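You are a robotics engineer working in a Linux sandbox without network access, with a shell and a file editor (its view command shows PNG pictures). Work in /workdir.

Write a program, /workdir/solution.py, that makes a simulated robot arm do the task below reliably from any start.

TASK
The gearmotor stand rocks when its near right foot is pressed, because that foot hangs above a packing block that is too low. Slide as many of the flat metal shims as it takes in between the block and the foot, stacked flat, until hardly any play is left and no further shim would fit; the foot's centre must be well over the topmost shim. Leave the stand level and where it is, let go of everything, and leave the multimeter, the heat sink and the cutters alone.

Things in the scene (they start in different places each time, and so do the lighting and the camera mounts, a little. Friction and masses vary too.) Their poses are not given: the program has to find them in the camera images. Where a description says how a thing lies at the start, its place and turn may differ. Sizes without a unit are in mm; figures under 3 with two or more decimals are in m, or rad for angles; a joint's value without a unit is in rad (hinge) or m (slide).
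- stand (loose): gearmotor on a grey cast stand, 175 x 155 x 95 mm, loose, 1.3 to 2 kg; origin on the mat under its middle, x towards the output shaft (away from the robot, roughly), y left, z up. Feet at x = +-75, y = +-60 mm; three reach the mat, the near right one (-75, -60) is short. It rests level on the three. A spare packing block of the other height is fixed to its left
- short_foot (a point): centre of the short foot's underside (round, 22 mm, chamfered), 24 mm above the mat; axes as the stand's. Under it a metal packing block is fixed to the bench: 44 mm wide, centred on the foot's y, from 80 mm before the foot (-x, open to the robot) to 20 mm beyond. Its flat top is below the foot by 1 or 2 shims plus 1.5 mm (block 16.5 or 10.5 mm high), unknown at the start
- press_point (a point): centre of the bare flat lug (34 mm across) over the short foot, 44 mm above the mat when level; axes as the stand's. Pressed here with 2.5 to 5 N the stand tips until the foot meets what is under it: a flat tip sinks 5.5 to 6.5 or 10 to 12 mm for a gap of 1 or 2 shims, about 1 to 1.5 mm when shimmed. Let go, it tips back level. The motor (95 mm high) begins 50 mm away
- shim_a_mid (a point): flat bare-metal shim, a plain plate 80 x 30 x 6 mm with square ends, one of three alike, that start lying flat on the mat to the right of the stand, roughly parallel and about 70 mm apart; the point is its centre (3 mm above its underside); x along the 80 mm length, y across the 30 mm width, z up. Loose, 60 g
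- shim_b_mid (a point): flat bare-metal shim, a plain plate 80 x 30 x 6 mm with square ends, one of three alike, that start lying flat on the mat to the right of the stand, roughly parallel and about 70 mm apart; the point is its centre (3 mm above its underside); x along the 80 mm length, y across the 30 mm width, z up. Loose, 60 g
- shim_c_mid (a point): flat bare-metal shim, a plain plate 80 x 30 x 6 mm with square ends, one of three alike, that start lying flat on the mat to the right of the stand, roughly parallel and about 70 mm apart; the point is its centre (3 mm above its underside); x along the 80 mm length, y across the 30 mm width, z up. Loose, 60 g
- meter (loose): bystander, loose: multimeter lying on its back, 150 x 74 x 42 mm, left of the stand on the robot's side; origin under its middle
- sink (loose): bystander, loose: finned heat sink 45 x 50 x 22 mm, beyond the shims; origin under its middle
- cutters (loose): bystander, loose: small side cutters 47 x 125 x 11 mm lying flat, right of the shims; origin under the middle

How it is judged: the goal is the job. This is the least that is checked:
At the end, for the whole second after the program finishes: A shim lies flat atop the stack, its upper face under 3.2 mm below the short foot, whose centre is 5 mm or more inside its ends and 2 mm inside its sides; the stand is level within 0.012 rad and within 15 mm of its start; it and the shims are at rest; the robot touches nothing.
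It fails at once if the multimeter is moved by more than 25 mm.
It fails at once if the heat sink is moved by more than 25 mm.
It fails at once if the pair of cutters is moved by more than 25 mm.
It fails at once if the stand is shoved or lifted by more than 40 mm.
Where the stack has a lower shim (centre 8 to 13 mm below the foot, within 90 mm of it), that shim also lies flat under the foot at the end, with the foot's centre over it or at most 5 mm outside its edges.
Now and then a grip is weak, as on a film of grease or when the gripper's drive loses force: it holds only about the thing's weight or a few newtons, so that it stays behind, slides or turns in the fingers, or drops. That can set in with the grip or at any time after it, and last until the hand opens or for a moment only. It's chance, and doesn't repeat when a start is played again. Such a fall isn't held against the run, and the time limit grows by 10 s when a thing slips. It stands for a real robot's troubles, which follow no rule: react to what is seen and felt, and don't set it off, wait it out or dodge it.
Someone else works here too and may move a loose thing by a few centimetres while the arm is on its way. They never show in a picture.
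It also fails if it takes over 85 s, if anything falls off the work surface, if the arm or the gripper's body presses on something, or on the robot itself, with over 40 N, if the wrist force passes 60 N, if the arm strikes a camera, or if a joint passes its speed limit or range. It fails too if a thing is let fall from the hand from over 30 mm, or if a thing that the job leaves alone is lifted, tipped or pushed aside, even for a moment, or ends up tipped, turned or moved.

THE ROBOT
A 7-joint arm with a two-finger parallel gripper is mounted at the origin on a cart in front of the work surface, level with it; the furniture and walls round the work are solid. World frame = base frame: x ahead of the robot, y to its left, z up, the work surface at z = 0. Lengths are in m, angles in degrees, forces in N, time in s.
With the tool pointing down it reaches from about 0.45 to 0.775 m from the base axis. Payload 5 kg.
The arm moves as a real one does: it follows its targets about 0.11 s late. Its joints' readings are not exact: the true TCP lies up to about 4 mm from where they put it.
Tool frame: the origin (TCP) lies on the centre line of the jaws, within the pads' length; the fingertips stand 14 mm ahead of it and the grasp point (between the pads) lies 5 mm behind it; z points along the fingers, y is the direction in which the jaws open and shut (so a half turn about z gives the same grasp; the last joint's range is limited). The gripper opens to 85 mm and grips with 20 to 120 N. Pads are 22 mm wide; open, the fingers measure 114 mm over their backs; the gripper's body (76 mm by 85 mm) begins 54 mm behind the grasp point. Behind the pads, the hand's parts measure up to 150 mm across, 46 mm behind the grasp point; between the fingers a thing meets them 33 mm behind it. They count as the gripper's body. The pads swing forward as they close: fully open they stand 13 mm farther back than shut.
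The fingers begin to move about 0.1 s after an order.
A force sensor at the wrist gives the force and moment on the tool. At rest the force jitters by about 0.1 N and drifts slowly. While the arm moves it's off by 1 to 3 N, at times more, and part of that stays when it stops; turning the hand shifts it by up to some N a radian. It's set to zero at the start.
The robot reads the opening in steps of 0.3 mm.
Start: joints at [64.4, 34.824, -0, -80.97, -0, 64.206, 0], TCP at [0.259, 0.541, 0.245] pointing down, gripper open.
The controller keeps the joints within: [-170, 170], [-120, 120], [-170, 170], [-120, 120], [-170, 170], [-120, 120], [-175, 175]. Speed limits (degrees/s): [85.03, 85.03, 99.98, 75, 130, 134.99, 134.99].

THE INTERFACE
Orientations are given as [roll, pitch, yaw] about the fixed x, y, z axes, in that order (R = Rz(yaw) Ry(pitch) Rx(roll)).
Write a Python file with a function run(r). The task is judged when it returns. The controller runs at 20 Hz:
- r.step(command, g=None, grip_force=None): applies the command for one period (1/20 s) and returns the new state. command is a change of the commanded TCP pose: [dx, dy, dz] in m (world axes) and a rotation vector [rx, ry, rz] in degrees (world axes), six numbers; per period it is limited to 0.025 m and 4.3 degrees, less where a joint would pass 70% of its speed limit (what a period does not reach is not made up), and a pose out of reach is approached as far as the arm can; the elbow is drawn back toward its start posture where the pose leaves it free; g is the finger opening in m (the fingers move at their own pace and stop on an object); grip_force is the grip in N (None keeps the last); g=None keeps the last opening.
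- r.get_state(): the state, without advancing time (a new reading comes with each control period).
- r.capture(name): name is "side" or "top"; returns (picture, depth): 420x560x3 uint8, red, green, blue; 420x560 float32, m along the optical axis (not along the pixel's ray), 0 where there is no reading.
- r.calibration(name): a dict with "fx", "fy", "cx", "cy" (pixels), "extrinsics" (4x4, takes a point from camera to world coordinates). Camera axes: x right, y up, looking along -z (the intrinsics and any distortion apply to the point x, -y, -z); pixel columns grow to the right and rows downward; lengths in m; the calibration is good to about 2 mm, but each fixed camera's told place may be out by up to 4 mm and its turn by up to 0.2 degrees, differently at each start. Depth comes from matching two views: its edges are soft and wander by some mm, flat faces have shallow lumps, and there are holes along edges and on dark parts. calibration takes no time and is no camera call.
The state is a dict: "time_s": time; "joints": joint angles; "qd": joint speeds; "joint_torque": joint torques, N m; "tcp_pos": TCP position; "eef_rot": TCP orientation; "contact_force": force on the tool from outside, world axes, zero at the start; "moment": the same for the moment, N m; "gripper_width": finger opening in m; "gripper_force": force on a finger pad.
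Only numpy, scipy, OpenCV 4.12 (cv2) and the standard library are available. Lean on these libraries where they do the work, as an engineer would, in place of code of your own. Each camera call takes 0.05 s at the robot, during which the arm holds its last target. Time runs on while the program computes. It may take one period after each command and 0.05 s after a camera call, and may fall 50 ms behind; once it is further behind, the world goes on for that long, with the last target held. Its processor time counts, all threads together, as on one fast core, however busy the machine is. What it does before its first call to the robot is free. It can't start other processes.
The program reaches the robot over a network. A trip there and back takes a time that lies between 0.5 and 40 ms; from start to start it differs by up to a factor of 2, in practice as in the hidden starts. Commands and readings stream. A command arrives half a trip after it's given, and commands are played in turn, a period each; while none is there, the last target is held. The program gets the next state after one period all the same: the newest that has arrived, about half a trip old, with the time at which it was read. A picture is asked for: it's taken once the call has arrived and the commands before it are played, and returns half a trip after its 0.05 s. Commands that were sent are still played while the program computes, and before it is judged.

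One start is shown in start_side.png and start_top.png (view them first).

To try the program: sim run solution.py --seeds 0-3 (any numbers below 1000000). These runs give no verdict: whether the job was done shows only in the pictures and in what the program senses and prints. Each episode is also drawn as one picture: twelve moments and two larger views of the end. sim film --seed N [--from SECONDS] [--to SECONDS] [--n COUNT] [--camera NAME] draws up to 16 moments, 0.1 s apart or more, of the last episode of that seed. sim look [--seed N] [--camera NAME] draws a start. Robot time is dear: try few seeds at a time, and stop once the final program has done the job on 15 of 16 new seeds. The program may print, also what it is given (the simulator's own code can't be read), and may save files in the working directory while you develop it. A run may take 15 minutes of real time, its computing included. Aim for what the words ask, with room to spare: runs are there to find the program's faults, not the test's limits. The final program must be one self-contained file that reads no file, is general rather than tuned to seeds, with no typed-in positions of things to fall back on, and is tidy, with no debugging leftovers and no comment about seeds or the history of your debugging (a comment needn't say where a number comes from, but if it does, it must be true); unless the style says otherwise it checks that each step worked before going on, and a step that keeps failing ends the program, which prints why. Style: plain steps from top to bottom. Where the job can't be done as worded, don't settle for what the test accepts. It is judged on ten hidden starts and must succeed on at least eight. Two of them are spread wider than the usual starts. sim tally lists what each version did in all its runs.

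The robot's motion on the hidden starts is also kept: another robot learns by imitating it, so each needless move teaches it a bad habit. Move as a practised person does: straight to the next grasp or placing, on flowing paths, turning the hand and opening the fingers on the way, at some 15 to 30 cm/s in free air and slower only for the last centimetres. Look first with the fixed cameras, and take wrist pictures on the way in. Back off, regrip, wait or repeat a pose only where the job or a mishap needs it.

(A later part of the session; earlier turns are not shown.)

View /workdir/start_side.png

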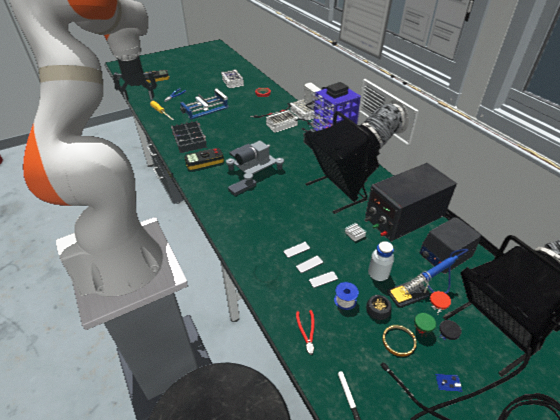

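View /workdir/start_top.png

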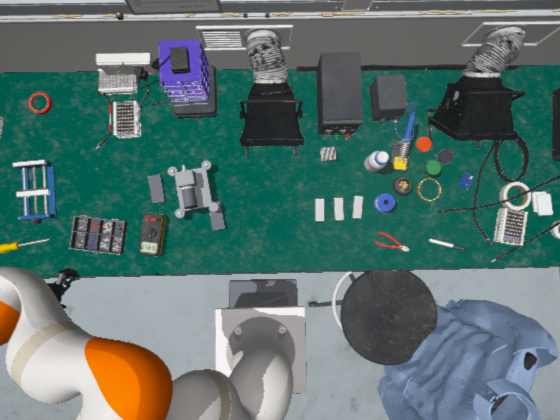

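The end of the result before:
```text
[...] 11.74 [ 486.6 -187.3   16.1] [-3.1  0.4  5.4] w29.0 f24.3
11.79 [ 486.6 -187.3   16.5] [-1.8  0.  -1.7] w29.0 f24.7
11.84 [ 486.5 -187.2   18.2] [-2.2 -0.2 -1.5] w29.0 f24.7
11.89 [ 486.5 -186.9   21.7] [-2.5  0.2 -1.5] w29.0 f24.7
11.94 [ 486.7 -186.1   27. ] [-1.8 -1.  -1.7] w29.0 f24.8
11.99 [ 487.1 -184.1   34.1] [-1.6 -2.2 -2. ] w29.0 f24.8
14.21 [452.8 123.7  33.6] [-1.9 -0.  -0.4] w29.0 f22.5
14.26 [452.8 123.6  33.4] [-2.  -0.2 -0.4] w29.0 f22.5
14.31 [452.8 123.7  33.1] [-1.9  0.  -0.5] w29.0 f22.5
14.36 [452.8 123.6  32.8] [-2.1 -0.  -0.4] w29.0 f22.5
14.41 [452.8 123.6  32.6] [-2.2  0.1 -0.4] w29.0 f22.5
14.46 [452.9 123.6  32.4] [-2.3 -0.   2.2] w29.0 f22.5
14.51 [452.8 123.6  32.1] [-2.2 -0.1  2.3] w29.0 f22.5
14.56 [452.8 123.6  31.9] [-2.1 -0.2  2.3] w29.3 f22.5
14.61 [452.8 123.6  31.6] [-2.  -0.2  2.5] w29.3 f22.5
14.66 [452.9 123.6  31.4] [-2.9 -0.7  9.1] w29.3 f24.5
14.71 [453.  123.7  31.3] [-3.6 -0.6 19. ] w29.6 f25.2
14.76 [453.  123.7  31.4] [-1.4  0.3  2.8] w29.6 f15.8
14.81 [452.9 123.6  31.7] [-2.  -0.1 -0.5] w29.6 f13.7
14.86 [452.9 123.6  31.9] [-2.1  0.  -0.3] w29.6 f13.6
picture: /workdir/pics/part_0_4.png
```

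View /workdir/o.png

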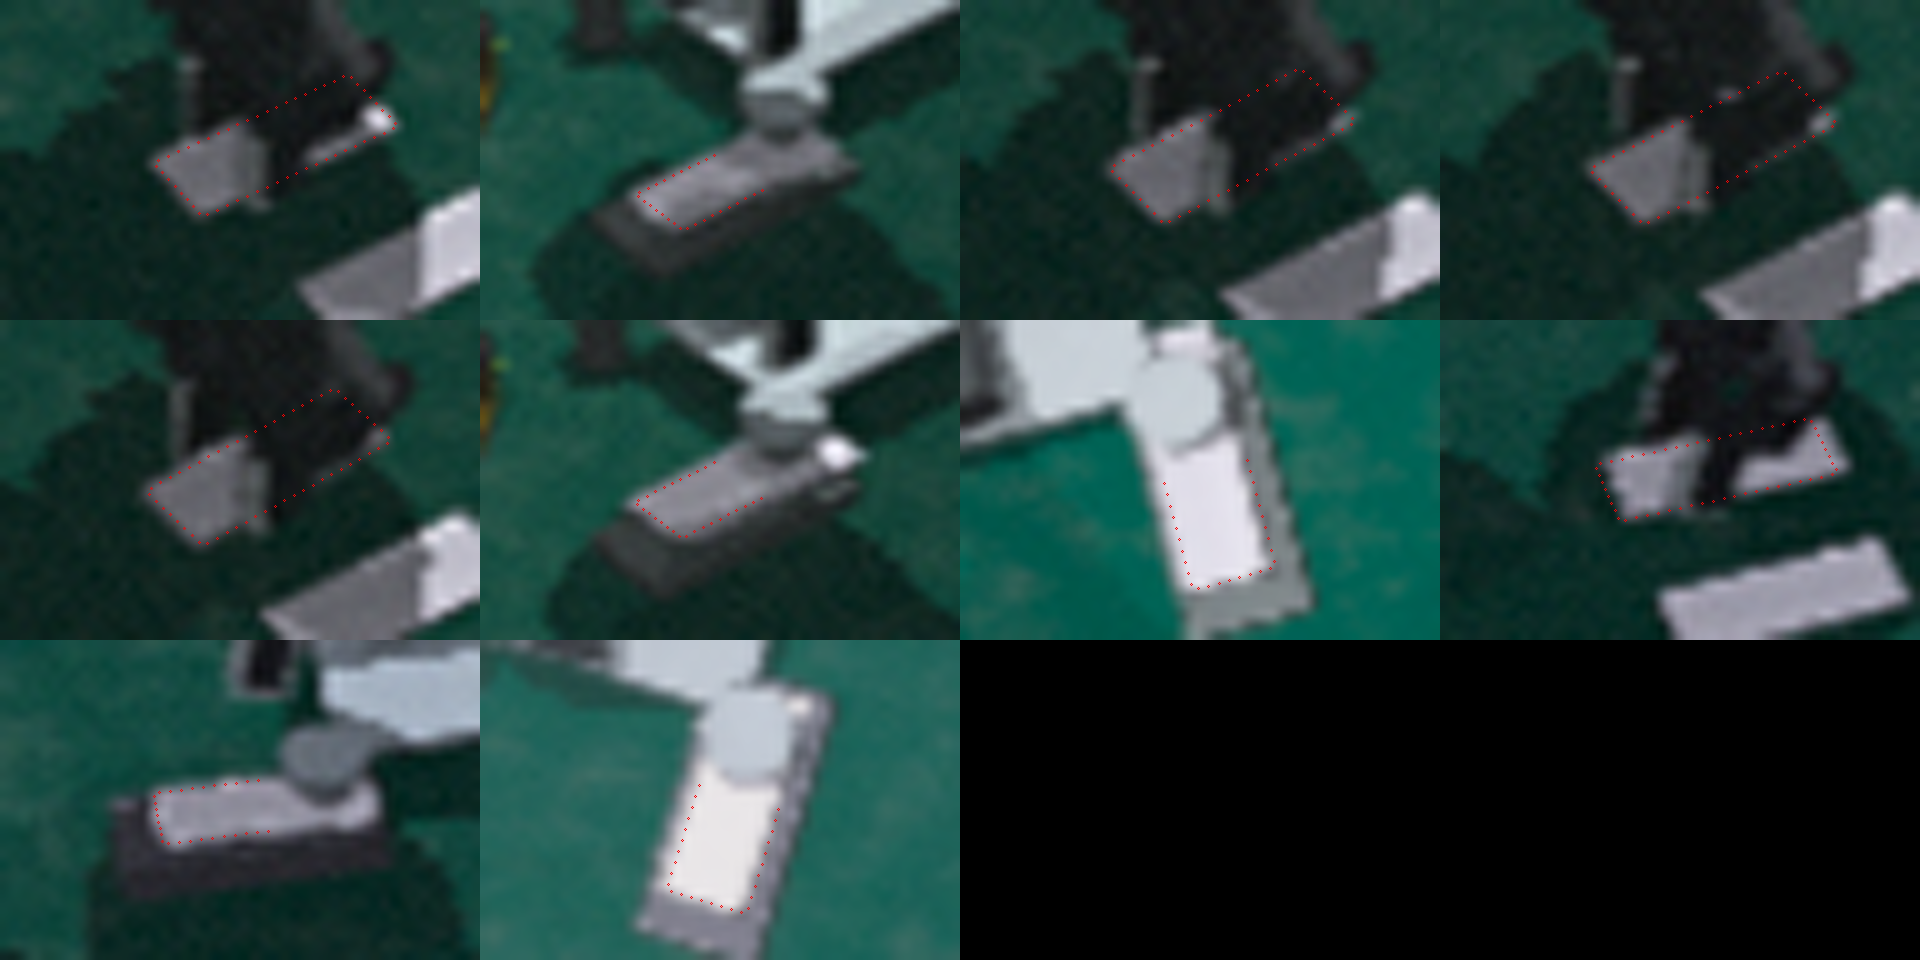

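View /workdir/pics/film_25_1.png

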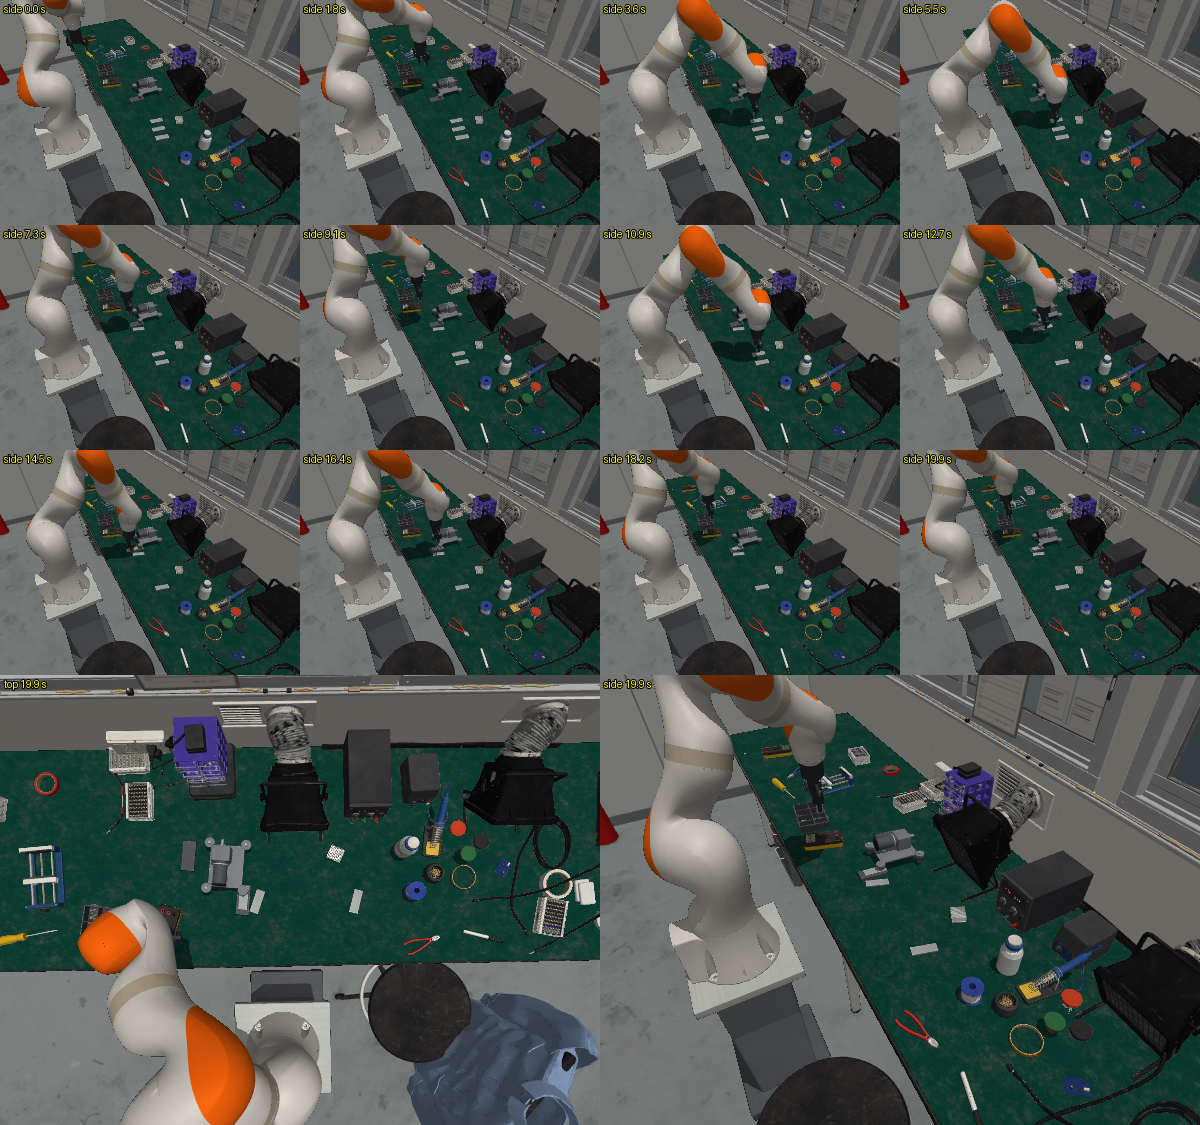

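```bash
cd /workdir; python3 - <<'E'
s=open('solution.py').read()
a="    if good.mean() < 0.35 or good[edges[:, 3] == 0].mean() < 0.2 or not 0.004 < grasp.behind < 0.03:\n"
assert a in s
s=s.replace(a,"""    best_end = max(good[edges[:, 4] > 0.5].mean(), good[edges[:, 4] < -0.5].mean())   # the hand may hide one
    if good.mean() < 0.25 or best_end < 0.35 or not 0.003 < grasp.behind < 0.03:
""")
open('solution.py','w').write(s)
E
t(){ cat solution.py hook.py | sed "s/^FAULTS=.*/FAULTS=$2/; $3" > dev$1.py; sim run dev$1.py --seeds $1 | grep -v ' run$'; }
t 2 "[('set_down',0,0.25,10,.045),('set_down',1,0.25,10,.045)]"
t 0 "[('carry_to_block',0,0.5,4,.0299),('carry_to_block',0,0.5,5,.02998)]"
```

```text
seed 2: ran (39.66 s, 0.07 s of it while the program computed)
  peaks (forces smoothed over 0.04 s; joint_speed as a share of its limit): {'wrist_N': 21.62, 'joint_speed': 0.43}
  printed:
    tag c07f92
    the block is 10.5 mm high: the gap takes 2 shim(s)
      t0.0 choose [470.6 -49.9   0.    5.3   0. ] of 3 stand [493. 145. -25.]
      t3.0 choose [470.7 -50.6   0.    6.1   0. ] of 3 stand [493. 145. -25.]
      t4.7 feel from 1.5 to -10.0: -2.88  xyerr [ 0.1 -0.1 -0.2  0.1]
      t5.1 fit [-0.1  4. ] good 0.67 ends 0.78
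      t6.5 through 0.00
      t6.8 INJECT set_down 0.045
    mishap: the shim slipped out of the fingers
      stray [-65.    2.1  -0.5]
      t11.4 feel from 17.1 to 12.3: None  xyerr [ 0.  -0.   0.1  0. ]
      t12.4 through 0.00
      t13.6 feel from 14.8 to 9.3: 12.36  xyerr [-0.   0.  -0.   0.3]
      block_error 0.04
      t15.2 fit [-1.1  3.9] good 0.94 ends 0.92
    shim 1 is in: the foot's centre is 16 mm from its end and 4 mm off its middle line
      t15.2 choose [ 482.4 -125.1    0.     4.1    0. ] of 2 stand [493. 141. -25.]
      t16.4 choose [ 481.5 -124.2    0.     2.9    0. ] of 2 stand [493. 141. -25.]
      t17.4 fit [ 0.  -0.1] good 0.66 ends 0.72
      t19.0 through 0.00
      t19.3 INJECT set_down 0.045
    mishap: the shim slipped out of the fingers
      stray [-65.    4.1   5.7]
      t23.9 feel from 23.1 to 18.3: None  xyerr [ 0.  -0.  -0.1  0.1]
      t24.9 through 0.05
      t26.0 feel from 20.8 to 15.3: 19.17  xyerr [ 0.1 -0.  -0.1 -0.1]
      block_error None
    mishap: the hand met something on its way
      t30.4 choose [ 481.3 -123.4    0.     1.7    0. ] of 2 stand [493. 141. -25.]
      t30.4 choose [ 481.3 -123.4    0.     1.7    0. ] of 2 stand [493. 141. -25.]
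      t31.5 fit [0.2 0.3] good 0.66 ends 0.74
      t33.1 through 0.00
      t34.4 feel from 20.8 to 15.3: 18.14  xyerr [-0.1 -0.  -0.   0.2]
      block_error -0.18
      t36.3 fit [-3.8  3.4] good 0.93 ends 0.88
    shim 2 is in: the foot's centre is 13 mm from its end and 3 mm off its middle line
    done: no further shim would fit
      end t 36.3
      TOP nose 14.8 aside 2.9 width 29.7  stand moved [-0.4  0.1 -0.1]
seed 2 drawn, picture: /workdir/pics/film_28_2.png
seed 0: ran (18.69 s, 0.12 s of it while the program computed)
  peaks (forces smoothed over 0.04 s; joint_speed as a share of its limit): {'wrist_N': 18.51, 'joint_speed': 0.33}
  printed:
    tag 9a8930
    the block is 16.5 mm high: the gap takes 1 shim(s)
      t0.0 choose [543.7 -71.9   0.   -7.8   0. ] of 3 stand [548. 196.  31.]
      t3.3 choose [542.9 -73.3   0.   -7.1   0. ] of 3 stand [548. 196.  31.]
      t4.9 feel from 1.5 to -10.0: -2.58  xyerr [ 0.1 -0.1 -0.2  0. ]
      t5.3 fit [0.9 0.5] good 0.66 ends 0.91
      t5.8 INJECT carry_to_block 0.0299
      t5.9 INJECT carry_to_block 0.02998
    mishap: the shim slipped out of the fingers
      stray None
      t8.0 choose [495.4  49.    0.  -25.5   0. ] of 3 stand [548. 196.  31.]
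      t9.6 choose [494.5  47.9   0.  -25.7   0. ] of 3 stand [548. 196.  31.]
      t10.6 fit [0.2 4.7] good 0.75 ends 0.87
      t12.1 through 0.00
      t13.4 feel from 21.1 to 15.6: 18.49  xyerr [ 0.  -0.  -0.1  0.2]
      block_error -0.12
      t15.2 fit [1.  1.5] good 0.74 ends 0.87
    shim 1 is in: the foot's centre is 18 mm from its end and 2 mm off its middle line
    done: no further shim would fit
      end t 15.2
      TOP nose 14.9 aside -0.8 width 30.6  stand moved [-0.2 -0.1 -0.1]
seed 0 drawn, picture: /workdir/pics/film_29_0.png
```

```bash
cd /workdir; python3 - <<'E'
s=open('solution.py').read()
def rep(a,b):
    global s
    assert s.count(a)==1,(s.count(a),a); s=s.replace(a,b)
rep('''        if touch > expected + 0.0025:
            raise Mishap("the shim met the stack too early")
''','''        # The last shim has little room: an early touch must repeat before it is put down to the arm.
        early = touch - expected
        tight = bench.seated + 1 == bench.needed and not bench.touched_early
        if early > (PLAY / 2 if tight else 0.0025):
            bench.touched_early = True
            raise Mishap("the shim met the stack too early")
''')
rep('''        self.mat_z = None       # hand height at which the tips meet the mat, once felt
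        self.block_error = None  # how much higher than expected the block was felt
        self.stray = None       # a shim that lies askew on the block and has to be taken up first
        self.free_spot = None   # the hand's pose at the last grasp on the mat
''','''        self.mat_z = None           # hand height at which the tips meet the mat, once felt
        self.block_error = None     # how much higher than expected the block was felt
        self.touched_early = False  # whether a shim has been taken back for meeting the stack early
        self.stray = None           # a shim that lies askew on the block and has to be taken up first
        self.free_spot = None       # the hand's pose at the last grasp on the mat
''')
open('solution.py','w').write(s)
E
cat > tilt.py <<'E'

_pg=plan_grasp;_T=[1]
def plan_grasp(b,s):
    g=_pg(b,s)
    if g and _T[0]: g.pose[4]=np.radians(-24)
    return g
_pm=pick_from_mat
def pick_from_mat(a,b):
    g=_pm(a,b)
    if _T[0]:
        _T[0]=0;g.pose[4]=0;b.free_spot=b.free_spot*[1,1,1,1,0];b.mat_z=None;a.move(at_height(a.pose,.04))
    return g
E
cat solution.py hook.py tilt.py > devt.py; sim run devt.py --seeds 8
```

```text
seed 8: ran (30.5 s, 0.07 s of it while the program computed)
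  peaks (forces smoothed over 0.04 s; joint_speed as a share of its limit): {'wrist_N': 19.81, 'joint_speed': 0.49}
  printed:
    tag 8634ae
    the block is 16.5 mm high: the gap takes 1 shim(s)
      t0.0 choose [ 561.8 -149.3    0.    -9.9  -24. ] of 3 stand [476. 154.   2.]
      t3.7 choose [ 562.  -149.7    0.    -9.3  -24. ] of 3 stand [476. 154.   2.]
      t5.5 feel from 1.5 to -10.0: -3.81  xyerr [ 0.1 -0.  -0.1 -0.3]
      t6.0 fit [-0.  -0.2] good 0.88 ends 0.91
      t8.2 through 0.25
    mishap: the shim has turned in the fingers
      t12.2 choose [ 562.  -150.1    0.   -10.     0. ] of 3 stand [476. 154.   2.]
      t12.2 choose [ 562.  -150.1    0.   -10.     0. ] of 3 stand [476. 154.   2.]
      t14.0 feel from 1.5 to -10.0: -2.54  xyerr [ 0.1 -0.1 -0.1 -0. ]
      t14.4 fit [ 0.3 -1.1] good 0.72 ends 0.93
      t16.1 through 0.03
      t16.9 feel from 21.2 to 15.7: 21.02  xyerr [-0.1 -0.   0.   0.4]
    mishap: the shim met the stack too early
      t21.0 choose [ 562.  -149.4    0.   -10.2    0. ] of 3 stand [476. 155.   2.]
      t21.0 choose [ 562.  -149.4    0.   -10.2    0. ] of 3 stand [476. 155.   2.]
      t22.2 fit [ 0.6 -0.5] good 0.71 ends 0.94
      t23.9 through 0.00
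      t25.2 feel from 21.2 to 15.7: 18.27  xyerr [ 0.  0. -0.  0.]
      block_error -0.39
      t27.1 fit [-1.  1.] good 0.77 ends 0.94
    shim 1 is in: the foot's centre is 16 mm from its end and 1 mm off its middle line
    done: no further shim would fit
      end t 27.1
      TOP nose 10.9 aside 8.1 width 30.8  stand moved [ 9.4 -5.6  3.2]
seed 8 drawn, picture: /workdir/pics/film_30_8.png
1 run
```

```bash
cd /workdir; python3 - <<'E'
import show,cv2,numpy as np,solution as S
r=show.R('8634ae');b=S.Bench(r);ims=[]
for n,t,p in r.pics:
    r.cur[n]=p;cam=getattr(b,n);cam.look()
    im=show.crop(cam,S.to_world(b.stand,[.04,.04,.02]),S.to_world(b.stand,S.lug_edges()[:,:3]),Z=4,w=48,h=48);cv2.putText(im,'%.1f'%t,(5,20),0,.7,(0,255,255),2);ims.append(im)
ims+=[ims[0]*0]*(-len(ims)%5)
cv2.imwrite('o.png',np.vstack([np.hstack(ims[i:i+5]) for i in range(0,len(ims),5)]))
E
python3 tr.py 8634ae 14.3 17.2 | awk 'NR%2'
```

View /workdir/o.png

```text
14.34 [ 562.  -150.1   16.3] [-2.2  2.8  5.2] w29.0 f24.3
14.52 [ 562.  -150.1   16.3] [-1.9  2.7  5.1] w29.0 f24.4
14.62 [ 561.8 -149.9   17.9] [-0.5  2.3 -2.4] w29.0 f24.7
14.72 [ 561.6 -148.8   26.1] [-0.3  1.8 -2.5] w29.0 f24.7
14.82 [ 560.8 -143.    40.9] [ 0.2  0.7 -2.2] w29.0 f24.7
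14.92 [ 558.4 -127.8   58.4] [-0.5 -0.4  0.2] w29.0 f24.7
15.02 [ 554.  -105.3   72.9] [-0.8  1.1  1.6] w29.0 f25.0
15.12 [547.9 -80.3  83. ] [ 0.2  2.7 -1.3] w28.4 f26.5
15.22 [540.  -54.7  90. ] [-0.4  2.7 -1.3] w28.4 f24.7
15.32 [530.7 -29.   95. ] [ 0.1  3.2 -1.1] w28.4 f24.7
15.42 [519.9  -3.7  98.4] [ 0.1  2.7 -0.6] w28.4 f24.7
15.52 [507.7  21.  100.7] [-0.4  3.3  1.4] w28.4 f24.7
15.62 [494.1  45.  102.3] [-0.   2.9 -0.2] w28.4 f24.7
15.72 [479.   68.2 103.4] [ 0.6  2.2 -0.2] w28.4 f24.7
15.82 [462.5  90.4 103.9] [-0.7  1.  -0.3] w28.4 f24.7
15.92 [444.7 111.5 103.4] [0.6 1.8 0.4] w28.4 f24.7
16.02 [426.5 130.5 101.2] [-1.3  2.3 -0.8] w28.4 f24.7
16.12 [411.4 144.6  96. ] [-2.7  3.6  0.1] w28.4 f24.7
16.29 [402.8 151.8  85.5] [-1.5  2.3  1.7] w28.4 f24.7
16.39 [402.8 152.1  73.1] [-0.7  1.9  0.6] w28.4 f24.7
16.49 [402.7 152.   55.5] [-1.2  2.9 -2. ] w28.4 f24.7
16.59 [402.4 152.   42.5] [-1.8  1.1 -0.7] w28.4 f24.8
16.69 [402.3 151.9  36.9] [-3.1  2.   2.6] w28.4 f25.9
16.79 [402.4 152.   35.4] [-3.1  1.7  3.6] w28.4 f26.2
16.89 [402.4 152.   34.9] [-6.1  0.9 20.8] w28.4 f28.3
16.99 [402.4 152.   35.5] [-1.4  1.5  1.2] w28.4 f27.7
17.09 [402.8 151.7  40.6] [-1.6  2.7 -1.2] w28.4 f27.4
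17.19 [406.1 149.7  51.9] [-2.2  3.3 -1. ] w28.4 f27.4
```

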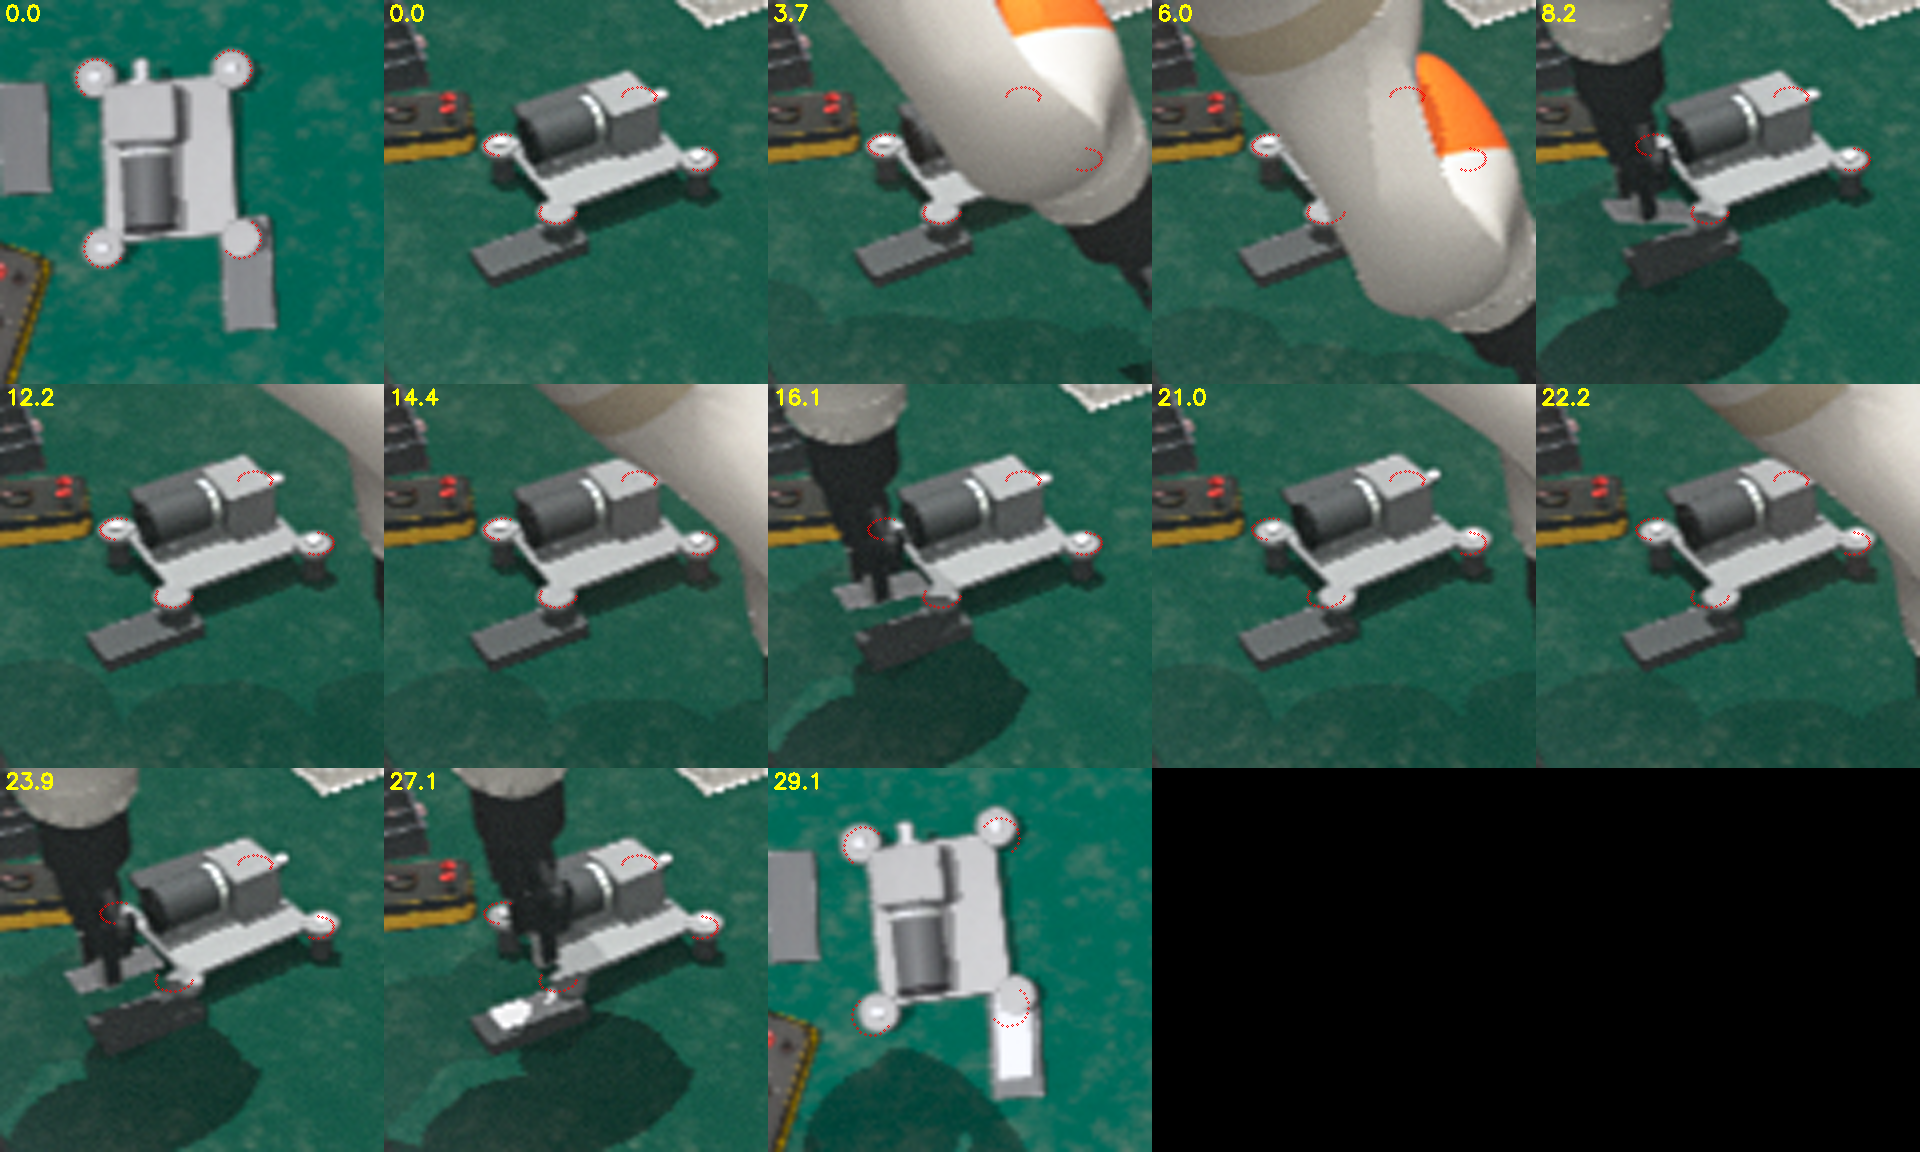

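```bash
cd /workdir; python3 - <<'E'
s=open('solution.py').read()
def rep(a,b):
    global s
    assert s.count(a)==1,(s.count(a),a); s=s.replace(a,b)
rep('''    high = spot[2] + CARRY_Z
    arm.move(at_height(arm.pose, high + 0.01), at_height(spot + forward, high + 0.01),
''','''    high = spot[2] + CARRY_Z + 0.035
    arm.move(at_height(arm.pose, max(arm.pose[2], high - 0.04)), at_height(arm.pose, high),
             at_height(spot + forward, high),
''')
rep('''        self.shims = find_shims(self.side, self.stand)


def find_stray''','''        self.shims = find_shims(self.side, self.stand)

    def follow_stand(self):
        """Take note if the latest side picture shows that the stand has been nudged."""
        pose, good = self.side.fit(lug_edges(), self.stand)
        moved = np.linalg.norm(pose[:2] - self.stand[:2])
        if good.mean() > 0.45 and moved > 0.003:
            print(f"the short foot has been nudged by {1000 * moved:.0f} mm")
            self.stand = pose


def find_stray''')
rep('''    bench.look_for_shims()
    rim =''','''    bench.look_for_shims()
    bench.follow_stand()
    rim =''')
rep('''    bench.look_for_shims()
    if was_sliding''','''    bench.look_for_shims()
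    bench.follow_stand()
    if was_sliding''')
rep("< z - 0.02) > 0.2:","< z - 0.02) > 0.15:")
rep('''    arm.move(at_height(arm.pose, over[2] + 0.005), at_height(over''','''    arm.move(at_height(arm.pose, over[2] + 0.015), at_height(over''')
open('solution.py','w').write(s)
E
python3 - <<'E'
import show,glob,numpy as np,solution as S
for f in sorted(glob.glob('data/r_*.pkl')):
    r=show.R(f[7:13]);b=S.Bench(r);o=[]
    for n,t,p in r.pics[2:]:
        st=[l[2] for l in r.log if l[2]['time_s']==t][0]
        if n=='side' and st['gripper_width']>.035:
            r.cur[n]=p;b.side.look();q,g=b.side.fit(S.lug_edges(),b.stand);o.append('%.1f/%.2f'%(np.linalg.norm(q[:2]-b.stand[:2])*1e3,g.mean()))
    print(f[7:13],*o)
E
cat solution.py hook.py tilt.py | sed 's/np.radians(-24)/np.radians(-9)/' > devt.py; sim run devt.py --seeds 8
cat solution.py hook.py | sed "s/^FAULTS=.*/FAULTS=[]/; s/^    if np.mean(bench.side.heights_behind(to_world(hand.*/    if False:/; s/^        if early > .*/        if not bench.touched_early:/" > dev.py; sim run dev.py --seeds 8
```

```text
03379a 1.2/0.35 2.6/0.35 0.9/0.36 1.2/0.41 0.1/0.45 0.4/0.44 2.1/0.40
066b0a 0.7/0.60 0.4/0.55
189986 0.9/0.47 1.6/0.50 0.9/0.53 1.7/0.50
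2891cd 0.1/0.59 1.5/0.52
4a66f2 2.5/0.47 0.7/0.53
4afd2e 1.6/0.64 0.8/0.65 2.1/0.41 1.1/0.59
612126 1.4/0.46 0.6/0.72 1.4/0.52
72594f 1.6/0.36 0.1/0.58
726c5f 1.5/0.43 0.4/0.56
7b5f40 0.9/0.50 0.3/0.60 0.9/0.39 0.6/0.59
8634ae 0.4/0.39 0.2/0.57 11.8/0.56 11.5/0.46
893f73 0.4/0.72 1.6/0.63 0.6/0.52 1.9/0.63
9a8930 1.1/0.43 0.8/0.58 1.8/0.53 1.0/0.58
c07f92 0.5/0.71 0.2/0.75 1.7/0.61 0.3/0.56 0.2/0.73 0.5/0.52 1.6/0.69
cc1fde 0.7/0.46 1.2/0.50 1.0/0.59 0.7/0.52 1.1/0.53 1.8/0.49
f0cd2e 0.1/0.74 1.4/0.63 0.8/0.54 1.8/0.63
f574eb 2.0/0.34 2.5/0.41 0.2/0.44 0.6/0.38 1.2/0.37
f6d716 0.7/0.52 3.0/0.46
seed 8: ran (23.89 s, 0.07 s of it while the program computed)
  peaks (forces smoothed over 0.04 s; joint_speed as a share of its limit): {'wrist_N': 19.07, 'joint_speed': 0.41}
  printed:
    tag 2d3c20
    the block is 16.5 mm high: the gap takes 1 shim(s)
      t0.0 choose [ 561.8 -149.3    0.    -9.9   -9. ] of 3 stand [476. 154.   2.]
      t3.6 choose [ 561.9 -150.2    0.    -9.7   -9. ] of 3 stand [476. 154.   2.]
      t5.4 feel from 1.5 to -10.0: -3.32  xyerr [ 0.  -0.   0.  -0.1]
      t5.8 fit [-0.1 -0.3] good 0.84 ends 0.87
      t8.0 through 0.05
      t9.1 feel from 20.4 to 14.9: 18.74  xyerr [-0.2  0.   0.3  0.4]
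    mishap: the shim met the stack too early
      t13.4 choose [ 562.3 -150.7    0.   -10.1    0. ] of 3 stand [476. 154.   2.]
      t13.4 choose [ 562.3 -150.7    0.   -10.1    0. ] of 3 stand [476. 154.   2.]
      t15.1 feel from 1.5 to -10.0: -2.59  xyerr [-0.  -0.1 -0.   0.1]
      t15.5 fit [ 0.4 -1. ] good 0.75 ends 0.92
      t17.3 through 0.00
      t18.6 feel from 21.1 to 15.6: 18.2  xyerr [-0.   0.   0.1  0. ]
      block_error -0.4
      t20.5 fit [-1.3  0.4] good 0.81 ends 0.85
    shim 1 is in: the foot's centre is 16 mm from its end and 0 mm off its middle line
    done: no further shim would fit
      end t 20.5
      TOP nose 18.0 aside -0.3 width 29.8  stand moved [-0.6  0.3 -0.2]
seed 8 drawn, picture: /workdir/pics/film_31_8.png
1 run
seed 8: ran (22.48 s, 0.06 s of it while the program computed)
  peaks (forces smoothed over 0.04 s; joint_speed as a share of its limit): {'wrist_N': 28.5, 'joint_speed': 0.41}
  printed:
    tag 0152b0
    the block is 16.5 mm high: the gap takes 1 shim(s)
      t0.0 choose [ 561.8 -149.3    0.    -9.9    0. ] of 3 stand [476. 154.   2.]
      t3.5 choose [ 561.7 -150.1    0.    -9.9    0. ] of 3 stand [476. 154.   2.]
      t5.2 feel from 1.5 to -10.0: -2.52  xyerr [ 0.  -0.  -0.1  0.1]
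      t5.6 fit [-0.1 -1.2] good 0.73 ends 0.94
      t8.7 feel from 21.2 to 15.7: 18.19  xyerr [-0.   0.1  0.1  0.1]
    mishap: the shim met the stack too early
      t13.0 choose [ 561.9 -149.5    0.    -9.1    0. ] of 3 stand [476. 155.   2.]
      t13.0 choose [ 561.9 -149.5    0.    -9.1    0. ] of 3 stand [476. 155.   2.]
      t14.2 fit [ 0.1 -0.3] good 0.69 ends 0.94
      t17.2 feel from 21.2 to 15.7: 18.31  xyerr [ 0.   0.   0.1 -0. ]
      block_error -0.37
      t19.1 fit [-0.6  0.9] good 0.80 ends 0.92
    shim 1 is in: the foot's centre is 16 mm from its end and 1 mm off its middle line
    done: no further shim would fit
      end t 19.1
      TOP nose 19.2 aside -0.2 width 29.7  stand moved [-0.8  0.1 -0.2]
seed 8 drawn, picture: /workdir/pics/film_32_8.png
1 run
```

```bash
cd /workdir; sed -i 's/if good.mean() > 0.45 and moved > 0.003:/if good.mean() > 0.4 and moved > 0.004:/' solution.py; awk 'length>110{print FILENAME": "FNR": "length}' solution.py; sed -n '/^# -* the steps/,$p' solution.py
cat solution.py hook.py | sed 's/^PRESS=False/PRESS=True/' > dev.py; sim run dev.py --seeds 100-107 > a.txt; grep -vE 'drawn|printed|feel|block_error|done:|is in' a.txt
```

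```text
solution.py: 419: 116
solution.py: 452: 115
solution.py: 489: 117
solution.py: 594: 115
solution.py: 655: 111
# ---------------------------------------------------------------- the steps

def hand_at_foot(bench, grasp, nose, z):
    """The hand's pose that puts the held shim's front end so far beyond the foot's centre."""
    spot = to_world(bench.stand, [nose - SHIM_L / 2 - grasp.behind, 0])
    return np.r_[spot, z, bench.stand[2], grasp.pose[4]]


def in_reach(pose):
    wrist = to_world(pose[[0, 1, 3]], [TIP_TO_WRIST * np.sin(pose[4]), 0])
    return WRIST_REACH[0] < np.hypot(*wrist) < WRIST_REACH[1]


def plan_grasp(bench, shim):
    """How to grip a shim, or None. The hand leans just enough to reach it and the block."""
    bearing = np.arctan2(shim[1], shim[0]) / 2 + bench.stand[2] / 2
    shim = np.r_[shim[:2], bearing + (shim[2] - bearing + np.pi / 2) % np.pi - np.pi / 2]
    for lean in np.radians(np.arange(0, 16.5, 0.5)):
        behind = GRIP_BEHIND + 0.03 * np.sin(lean)
        while behind < 0.03 and np.linalg.norm(to_world(shim, [-behind, 0]) - bench.stand[:2]) < 0.036:
            behind += 0.002
        grasp = SimpleNamespace(shim=shim, behind=behind, pose=np.r_[to_world(shim, [-behind, 0]), 0, shim[2], lean])
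        if in_reach(grasp.pose) and in_reach(hand_at_foot(bench, grasp, NOSE_START, 0)):
            return grasp
    return None


def finger_room(bench, grasp):
    """The free width to the left and to the right of a shim, where the fingers come down."""
    under_hand = to_local(bench.stand, to_world(grasp.shim, grid((-0.05, 0.051), (-0.05, 0.051), 0.005)))
    if on_stand(under_hand).any() or to_local(bench.stand, grasp.shim)[1] > 0.02:
        return np.zeros(2)
    room = []
    for side in (1, -1):
        strip = grid((-0.015, 0.016), (0, 0.04), 0.001)[..., :2]
        points = to_world(grasp.shim, strip * [1, side] + [-grasp.behind, side * SHIM_W / 2])
        taken = on_block(to_local(bench.stand, points), 0.003)
        for other in bench.shims:
            if np.linalg.norm(other[:2] - grasp.shim[:2]) > 0.01:
                taken |= in_box(to_local(other, points), (-SHIM_L / 2, SHIM_L / 2), (-SHIM_W / 2, SHIM_W / 2))
        room.append(strip[..., 1][taken].min(initial=0.04))
    return np.array(room)


def choose_grasp(bench):
    """The grasp on the handiest shim: near the block and the hand upright, with room for the fingers."""
    choices = []
    for grasp in filter(None, (plan_grasp(bench, shim) for shim in bench.shims)):
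        room = finger_room(bench, grasp)
        # Beside a close neighbour the hand shifts, so that its finger comes down mid-gap.
        lack = np.clip((OPEN - SHIM_W + FINGER_T - room) / 2, 0, None)
        if min(room) > FINGER_T + 0.003 and min(lack) < 0.005:
            grasp.pose[:2] += turn(grasp.shim[2]) @ [0, lack[1] - lack[0]]
            cost = np.linalg.norm(grasp.shim[:2] - bench.stand[:2]) + grasp.pose[4] + 20 * max(lack)
            choices.append((cost, grasp))
    if not choices:
        raise Mishap("no shim lies where it can be gripped")
    return min(choices, key=lambda choice: choice[0])[1]


def pick_from_mat(arm, bench):
    # Come in from the left, so that the side camera shows whether the shims have been moved.
    aim = choose_grasp(bench).pose
    arm.opening = OPEN
    lookout = round_base(aim, 0.02, CARRY_Z)
    if np.linalg.norm(arm.pose[:2] - aim[:2]) > 0.12:
        arm.move(round_base(aim, 0.10, max(CARRY_Z + 0.04, 0.8 * arm.pose[2])), lookout, end_speed=PASSING)
        bench.look_for_shims()
    grasp = choose_grasp(bench)
    over = at_height(grasp.pose, 0.045)

    if bench.mat_z is None:
        arm.move(over, at_height(grasp.pose, 0.022), at_height(grasp.pose, 0.0015), end_speed=CREEP)
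        touch = arm.feel_down(-0.010, SWING + TIP_GAP)
        if touch is None:
            raise Mishap("the fingers did not find the mat")
        mat_z = touch + SWING
    else:
        mat_z = bench.mat_z
        arm.move(over, at_height(grasp.pose, 0.022), at_height(grasp.pose, mat_z + TIP_GAP))
    arm.grip()
    bench.mat_z, bench.free_spot = mat_z, arm.pose
    grasp.z = arm.pose[2]

    # The jaws have centred the shim: where it shows now tells the cameras' error against the arm.
    bench.side.look()
    hand = arm.pose[[0, 1, 3]]
    edges = shim_edges(0)
    edges = edges[np.abs(edges[:, 0] + grasp.behind) > 0.016]
    seen, good = bench.side.fit_shim(edges, np.r_[to_world(hand, [grasp.behind, 0]), hand[2]], (2.5, 1.5),
                                     keep_yaw=True)
    grasp.behind, aside = to_local(hand, seen)
    best_end = max(good[edges[:, 4] > 0.5].mean(), good[edges[:, 4] < -0.5].mean())   # the hand may hide one
    if good.mean() < 0.25 or best_end < 0.35 or not 0.003 < grasp.behind < 0.03:
        raise Mishap("the shim is not where it should be in the fingers")
    bench.shift(turn(hand[2]) @ [0, -aside])
    return grasp


def pick_from_block(arm, bench):
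    grasp = plan_grasp(bench, bench.stray)
    if grasp is None:
        raise GiveUp("a shim lies askew on the block, out of reach")
    level = bench.stack_top() if on_block(to_local(bench.stand, bench.stray)) else bench.block / 2
    z = bench.mat_z + level + TIP_GAP
    arm.opening = OPEN
    arm.move(at_height(grasp.pose, arm.pose[2]), at_height(grasp.pose, CARRY_Z + 0.03),
             at_height(grasp.pose, bench.mat_z + bench.stack_top() + SHIM_T), end_speed=CREEP)
    arm.feel_down(z, SWING + TIP_GAP)
    arm.grip()
    bench.stray = None
    grasp.z = arm.pose[2] - level
    draw_back(arm, bench, grasp)
    return grasp


def draw_back(arm, bench, grasp):
    """Pull the held shim out from under the lug, if it is there."""
    nose = to_local(bench.stand, to_world(arm.pose[[0, 1, 3]], [grasp.behind + SHIM_L / 2, 0]))
    if arm.pose[2] < LUG_Z and nose[0] > NOSE_START + 0.002 and np.linalg.norm(nose) < 0.05:
        back = turn(bench.stand[2]) @ [NOSE_START - nose[0], 0]
        arm.move(arm.pose + np.r_[back, HOVER, 0, 0], speed=SLIDING, max_force=25.0)


def carry_to_block(arm, bench, grasp):
    over = hand_at_foot(bench, grasp, NOSE_START, grasp.z + CARRY_Z)
    arm.move(at_height(arm.pose, over[2] + 0.015), at_height(over, over[2] + 0.025), over, end_speed=0.6 * PASSING)

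    # A shim that has swung down in the fingers lets the camera see through its place.
    bench.side.look()
    hand = (arm.measured() + over) / 2   # the arm is catching up with its target
    z = hand[2] - grasp.z + SHIM_T
    face = grid((grasp.behind - 0.032, grasp.behind + 0.034), (-0.006, 0.007), 0.003, z)
    if np.mean(bench.side.heights_behind(to_world(hand[[0, 1, 3]], face)) < z - 0.02) > 0.15:
        raise Mishap("the shim has turned in the fingers")


def set_down(arm, bench, grasp):
    expected = grasp.z + bench.stack_top() + (bench.block_error or 0.0)
    arm.move(hand_at_foot(bench, grasp, NOSE_START, expected + 0.0025), end_speed=CREEP, max_force=8.0)
    felt_before = bench.block_error is not None
    touch = arm.feel_down(expected + HOVER if felt_before else expected - 0.003, HOVER)
    if touch is None and not felt_before:
        raise Mishap("the shim did not meet the stack at the height that was seen")
    if touch is not None:
        # The last shim has little room: an early touch must repeat before it is put down to the arm.
        early = touch - expected
        tight = bench.seated + 1 == bench.needed and not bench.touched_early
        if early > (PLAY / 2 if tight else 0.0025):
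            bench.touched_early = True
            raise Mishap("the shim met the stack too early")
        # A larger difference may mean that this shim has shifted in the fingers: feel again for the next.
        error = touch - grasp.z - bench.stack_top()
        bench.block_error = error if abs(error) < HOVER else None
        arm.await_relief()


def slide_in(arm, bench, grasp):
    arm.move(hand_at_foot(bench, grasp, NOSE_HOME, arm.pose[2]), speed=SLIDING, max_force=6.0)


def release_and_check(arm, bench):
    arm.let_go()
    arm.move(at_height(arm.pose, CARRY_Z + 0.02), round_base(arm.pose, -0.025, CARRY_Z + 0.035),
             end_speed=PASSING if bench.seated + 1 < bench.needed else 0.0)
    bench.look_for_shims()
    bench.follow_stand()
    rim = plate_edges(NOSE_HOME - SHIM_L, -0.022, SHIM_W, bench.stack_top() + SHIM_T, closed=False)
    seen, good = bench.side.fit_shim(rim, bench.stand, (1.5, 1.25), keep_yaw=True, layers=bench.seated + 1)
    deeper, aside = to_local(bench.stand, seen)
    if good.mean() < 0.4 or good[rim[:, 3] == 0].mean() < 0.3 or deeper < -0.007 or abs(aside) > 0.007:
        raise Mishap("the shim is not seen in its place under the foot")
    bench.seated += 1
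    print(f"shim {bench.seated} is in: the foot's centre is {1000 * (NOSE_HOME + deeper):.0f} mm "
          f"from its end and {1000 * abs(aside):.0f} mm off its middle line")


def lay_back(arm, bench, grasp):
    """Lay the held shim on the mat, swinging about its front end so that a hanging one comes flat."""
    arm.holding = False
    draw_back(arm, bench, grasp)
    spot, lever = bench.free_spot, grasp.behind + SHIM_L / 2
    forward = np.r_[turn(spot[3]) @ [lever, 0], 0, 0, 0]
    high = spot[2] + CARRY_Z + 0.035
    arm.move(at_height(arm.pose, max(arm.pose[2], high - 0.04)), at_height(arm.pose, high),
             at_height(spot + forward, high),
             at_height(spot + forward, spot[2] + lever + 0.004), end_speed=SLIDING, max_force=25.0)
    arm.move(at_height(spot, spot[2] + lever), at_height(spot, spot[2] + 0.008), speed=SLIDING, max_force=30.0)


def recover(arm, bench, grasp, was_sliding):
    """Empty the hand, get it out of the way and see how things lie."""
    if arm.holding and arm.has_shim() and grasp is not None:
        was_sliding = False
        try:
            lay_back(arm, bench, grasp)
        except Mishap:
            if arm.pose[2] > 0.03 and arm.has_shim():
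                raise GiveUp("the shim in the hand cannot be put down")
    near_block = on_block(to_local(bench.stand, arm.pose), 0.07)
    arm.let_go()
    bench.block_error = None
    if near_block:
        aside = round_base(arm.pose, 0.22, 0.19)
        arm.move(at_height(arm.pose, 0.19), aside, max_force=25.0)
        bench.top.look()
        bench.stray = find_stray(bench)
    else:
        z = max(arm.pose[2], CARRY_Z + 0.01)
        arm.move(at_height(arm.pose, z), round_base(arm.pose, 0.02, z), max_force=25.0)
    bench.look_for_shims()
    bench.follow_stand()
    if was_sliding and bench.stray is None and len(bench.shims) + bench.seated < SHIM_COUNT:
        bench.seated += 1
        print(f"shim {bench.seated} is in: seen from above, it does not stick out")


def shim_the_foot(r):
    bench = Bench(r)
    arm = Arm(r)
    print(f"the block is {1000 * bench.block:.1f} mm high: the gap takes {bench.needed} shim(s)")
    mishaps = 0
    while bench.seated < bench.needed:
        grasp, sliding = None, False
        try:
            grasp = pick_from_mat(arm, bench) if bench.stray is None else pick_from_block(arm, bench)
            carry_to_block(arm, bench, grasp)
            set_down(arm, bench, grasp)
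            sliding = True
            slide_in(arm, bench, grasp)
            release_and_check(arm, bench)
        except Mishap as mishap:
            print(f"mishap: {mishap}")
            mishaps += 1
            recover(arm, bench, grasp, sliding)
            if mishaps >= MAX_MISHAPS and bench.seated < bench.needed:
                raise GiveUp(f"{mishaps} tries failed; in the last, {mishap}")
    print("done: no further shim would fit")


def run(r):
    try:
        shim_the_foot(r)
    except (GiveUp, Mishap) as reason:
        print(f"stopped: {reason}")
seed 100: ran (15.77 s, 0.17 s of it while the program computed)
  peaks (forces smoothed over 0.04 s; joint_speed as a share of its limit): {'wrist_N': 18.99, 'joint_speed': 0.38}
    tag 59c46f
    the block is 16.5 mm high: the gap takes 1 shim(s)
      t0.0 choose [ 4.295e+02 -5.630e+01  0.000e+00 -4.000e-01  0.000e+00] of 3 stand [562. 166.  38.]
      t3.1 choose [ 4.295e+02 -5.670e+01  0.000e+00  4.000e-01  0.000e+00] of 3 stand [562. 166.  38.]
      t5.1 fit [ 0.5 -2.6] good 0.73 ends 0.92
      t6.6 through 0.00
      t9.7 fit [-1.6  1.8] good 0.94 ends 0.92
      end t 9.7
      PRESS sink 1.3 mm
      TOP nose 17.0 aside 1.2 width 30.1  stand moved [-0.8 -0.4 -0.4]
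seed 101: ran (23.31 s, 0.09 s of it while the program computed)
  peaks (forces smoothed over 0.04 s; joint_speed as a share of its limit): {'wrist_N': 18.31, 'joint_speed': 0.4}
    tag 0fae89
    the block is 10.5 mm high: the gap takes 2 shim(s)
      t0.0 choose [ 510.8 -147.1    0.    -6.4    0. ] of 3 stand [488. 167. -12.]
      t3.5 choose [ 510.7 -147.4    0.    -6.     0. ] of 3 stand [488. 167. -12.]
      t5.5 fit [0.2 1.2] good 0.73 ends 0.89
      t7.2 through 0.00
      t10.1 fit [-0.5 -1.1] good 0.93 ends 0.97
      t10.1 choose [ 499.7 -216.6    0.    -6.2    0. ] of 2 stand [488. 166. -12.]
      t11.5 choose [ 499.5 -216.7    0.    -6.3    0. ] of 2 stand [488. 166. -12.]
      t12.5 fit [0.4 0.6] good 0.71 ends 0.86
      t14.5 through 0.00
      t17.2 fit [-1.4 -1.9] good 0.86 ends 0.90
      end t 17.2
      PRESS sink 1.3 mm
      TOP nose 16.2 aside -0.1 width 29.9  stand moved [-0.9 -0.8  0.3]
seed 102: ran (23.77 s, 0.23 s of it while the program computed)
  peaks (forces smoothed over 0.04 s; joint_speed as a share of its limit): {'wrist_N': 25.74, 'joint_speed': 0.43}
    tag 0e537e
    the block is 10.5 mm high: the gap takes 2 shim(s)
      t0.0 choose [ 458.1 -119.2    0.     4.7    0. ] of 3 stand [456. 211. -13.]
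      t3.3 choose [ 457.6 -119.8    0.     5.8    0. ] of 3 stand [456. 211. -13.]
      t5.4 fit [0.4 1.5] good 0.65 ends 0.73
      t7.2 through 0.00
      t10.1 fit [-1.7  0.1] good 0.69 ends 0.66
      t10.1 choose [ 463.2 -189.     0.     9.9    0. ] of 2 stand [456. 210. -13.]
      t11.7 choose [ 462.6 -189.6    0.    11.1    0. ] of 2 stand [456. 210. -13.]
      t12.8 fit [3.2 1.8] good 0.50 ends 0.48
      t14.9 through 0.00
      t17.6 fit [-3.9 -4.7] good 0.69 ends 0.49
      end t 17.6
      PRESS sink 1.4 mm
      TOP nose 12.5 aside -4.6 width 30.5  stand moved [-0.3  0.2 -0.4]
seed 103: ran (23.04 s, 0.13 s of it while the program computed)
  peaks (forces smoothed over 0.04 s; joint_speed as a share of its limit): {'wrist_N': 20.76, 'joint_speed': 0.36}
    tag 5304c4
    the block is 10.5 mm high: the gap takes 2 shim(s)
      t0.0 choose [445.2 -67.9   0.  -14.1   0. ] of 3 stand [538. 239.  10.]
      t3.2 choose [445.  -68.8   0.  -14.3   0. ] of 3 stand [538. 239.  10.]
      t5.2 fit [0.5 6.2] good 0.75 ends 0.87
      t6.9 through 0.00
      t9.8 fit [0.7 4.2] good 0.66 ends 0.82
      t9.8 choose [ 434.8 -145.4    0.   -19.2    0. ] of 2 stand [537. 233.  10.]
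      t11.2 choose [ 434.5 -146.     0.   -19.     0. ] of 2 stand [537. 233.  10.]
      t12.3 fit [0.3 0.4] good 0.81 ends 0.81
      t14.2 through 0.00
      t17.0 fit [-0.8  5.7] good 0.74 ends 0.78
      end t 17.0
      PRESS sink 1.4 mm
      TOP nose 18.9 aside 4.8 width 28.6  stand moved [-1.1  0.3 -0.2]
seed 104: ran (24.0 s, 0.07 s of it while the program computed)
  peaks (forces smoothed over 0.04 s; joint_speed as a share of its limit): {'wrist_N': 20.67, 'joint_speed': 0.38}
    tag f8f675
    the block is 10.5 mm high: the gap takes 2 shim(s)
      t0.0 choose [ 434.1 -223.8    0.    -8.4    0. ] of 3 stand [504. 129.   1.]
      t3.8 choose [ 434.1 -224.3    0.    -7.6    0. ] of 3 stand [504. 129.   1.]
      t5.8 fit [0.2 1. ] good 0.78 ends 0.89
      t7.6 through 0.00
      t10.5 fit [0.6 1.5] good 0.88 ends 0.91
      t10.5 choose [ 432.9 -295.3    0.    -7.6    0. ] of 2 stand [503. 128.   1.]
      t12.1 choose [ 433.  -295.8    0.    -6.7    0. ] of 2 stand [503. 128.   1.]
      t13.1 fit [0.4 0.9] good 0.83 ends 0.95
      t15.1 through 0.00
      t17.8 fit [-1.4 -2.6] good 0.81 ends 0.96
      end t 17.8
      PRESS sink 1.5 mm
      TOP nose 14.2 aside 0.7 width 29.4  stand moved [ 0.4 -1.3  0.4]
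seed 105: ran (21.42 s, 0.07 s of it while the program computed)
  peaks (forces smoothed over 0.04 s; joint_speed as a share of its limit): {'wrist_N': 21.18, 'joint_speed': 0.41}
    tag db966a
    the block is 10.5 mm high: the gap takes 2 shim(s)
      t0.0 choose [507.9 -38.    0.   -5.1   0. ] of 3 stand [507. 113. -16.]
      t3.1 choose [507.9 -38.8   0.   -5.5   0. ] of 3 stand [507. 113. -16.]
      t5.1 fit [0.6 3.7] good 0.72 ends 0.87
      t6.3 through 0.00
      t9.2 fit [ 0.9 -0.8] good 0.74 ends 0.85
      t9.2 choose [ 501.1 -111.     0.    -1.9    0. ] of 2 stand [507. 109. -16.]
      t10.1 choose [ 501.  -111.7    0.    -1.9    0. ] of 2 stand [507. 109. -16.]
      t11.2 fit [0.8 0.6] good 0.69 ends 0.91
      t12.6 through 0.02
      t15.3 fit [-0.9  0.3] good 0.53 ends 0.79
      end t 15.3
      PRESS sink 1.3 mm
      TOP nose 16.8 aside -0.4 width 30.2  stand moved [-0.5 -0.1 -0.3]
seed 106: ran (15.65 s, 0.07 s of it while the program computed)
  peaks (forces smoothed over 0.04 s; joint_speed as a share of its limit): {'wrist_N': 21.31, 'joint_speed': 0.37}
    tag ab5100
    the block is 16.5 mm high: the gap takes 1 shim(s)
      t0.0 choose [516. -70.   0.   0.   0.] of 3 stand [570. 126.  -9.]
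      t3.2 choose [515.8 -69.8   0.    0.    0. ] of 3 stand [570. 126.  -9.]
      t5.2 fit [-0.1  0.9] good 0.61 ends 0.72
      t6.5 through 0.00
      t9.6 fit [-1.7 -1.4] good 0.92 ends 0.92
      end t 9.6
      PRESS sink 1.4 mm
      TOP nose 16.8 aside -3.1 width 29.6  stand moved [-0.6  0.  -0.1]
seed 107: ran (21.39 s, 0.07 s of it while the program computed)
  peaks (forces smoothed over 0.04 s; joint_speed as a share of its limit): {'wrist_N': 18.47, 'joint_speed': 0.36}
    tag e15410
    the block is 10.5 mm high: the gap takes 2 shim(s)
      t0.0 choose [419.  -98.7   0.   -8.5   0. ] of 3 stand [553.  52.  12.]
      t3.2 choose [419.3 -98.7   0.   -8.8   0. ] of 3 stand [553.  52.  12.]
      t5.3 fit [-0.1 -0.7] good 0.85 ends 0.95
      t6.4 through 0.00
      t9.3 fit [-2.9  0.6] good 0.92 ends 0.90
      t9.3 choose [ 403.7 -168.2    0.   -11.2    0. ] of 2 stand [553.  53.  12.]
      t10.3 choose [ 403.8 -168.5    0.   -10.8    0. ] of 2 stand [553.  53.  12.]
      t11.3 fit [0.1 0.1] good 0.85 ends 0.96
      t12.6 through 0.00
      t15.3 fit [-3.9  0.6] good 0.84 ends 0.62
      end t 15.3
      PRESS sink 1.4 mm
      TOP nose 16.1 aside 1.3 width 29.8  stand moved [-0.9 -0.4 -0.4]
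8 run
```

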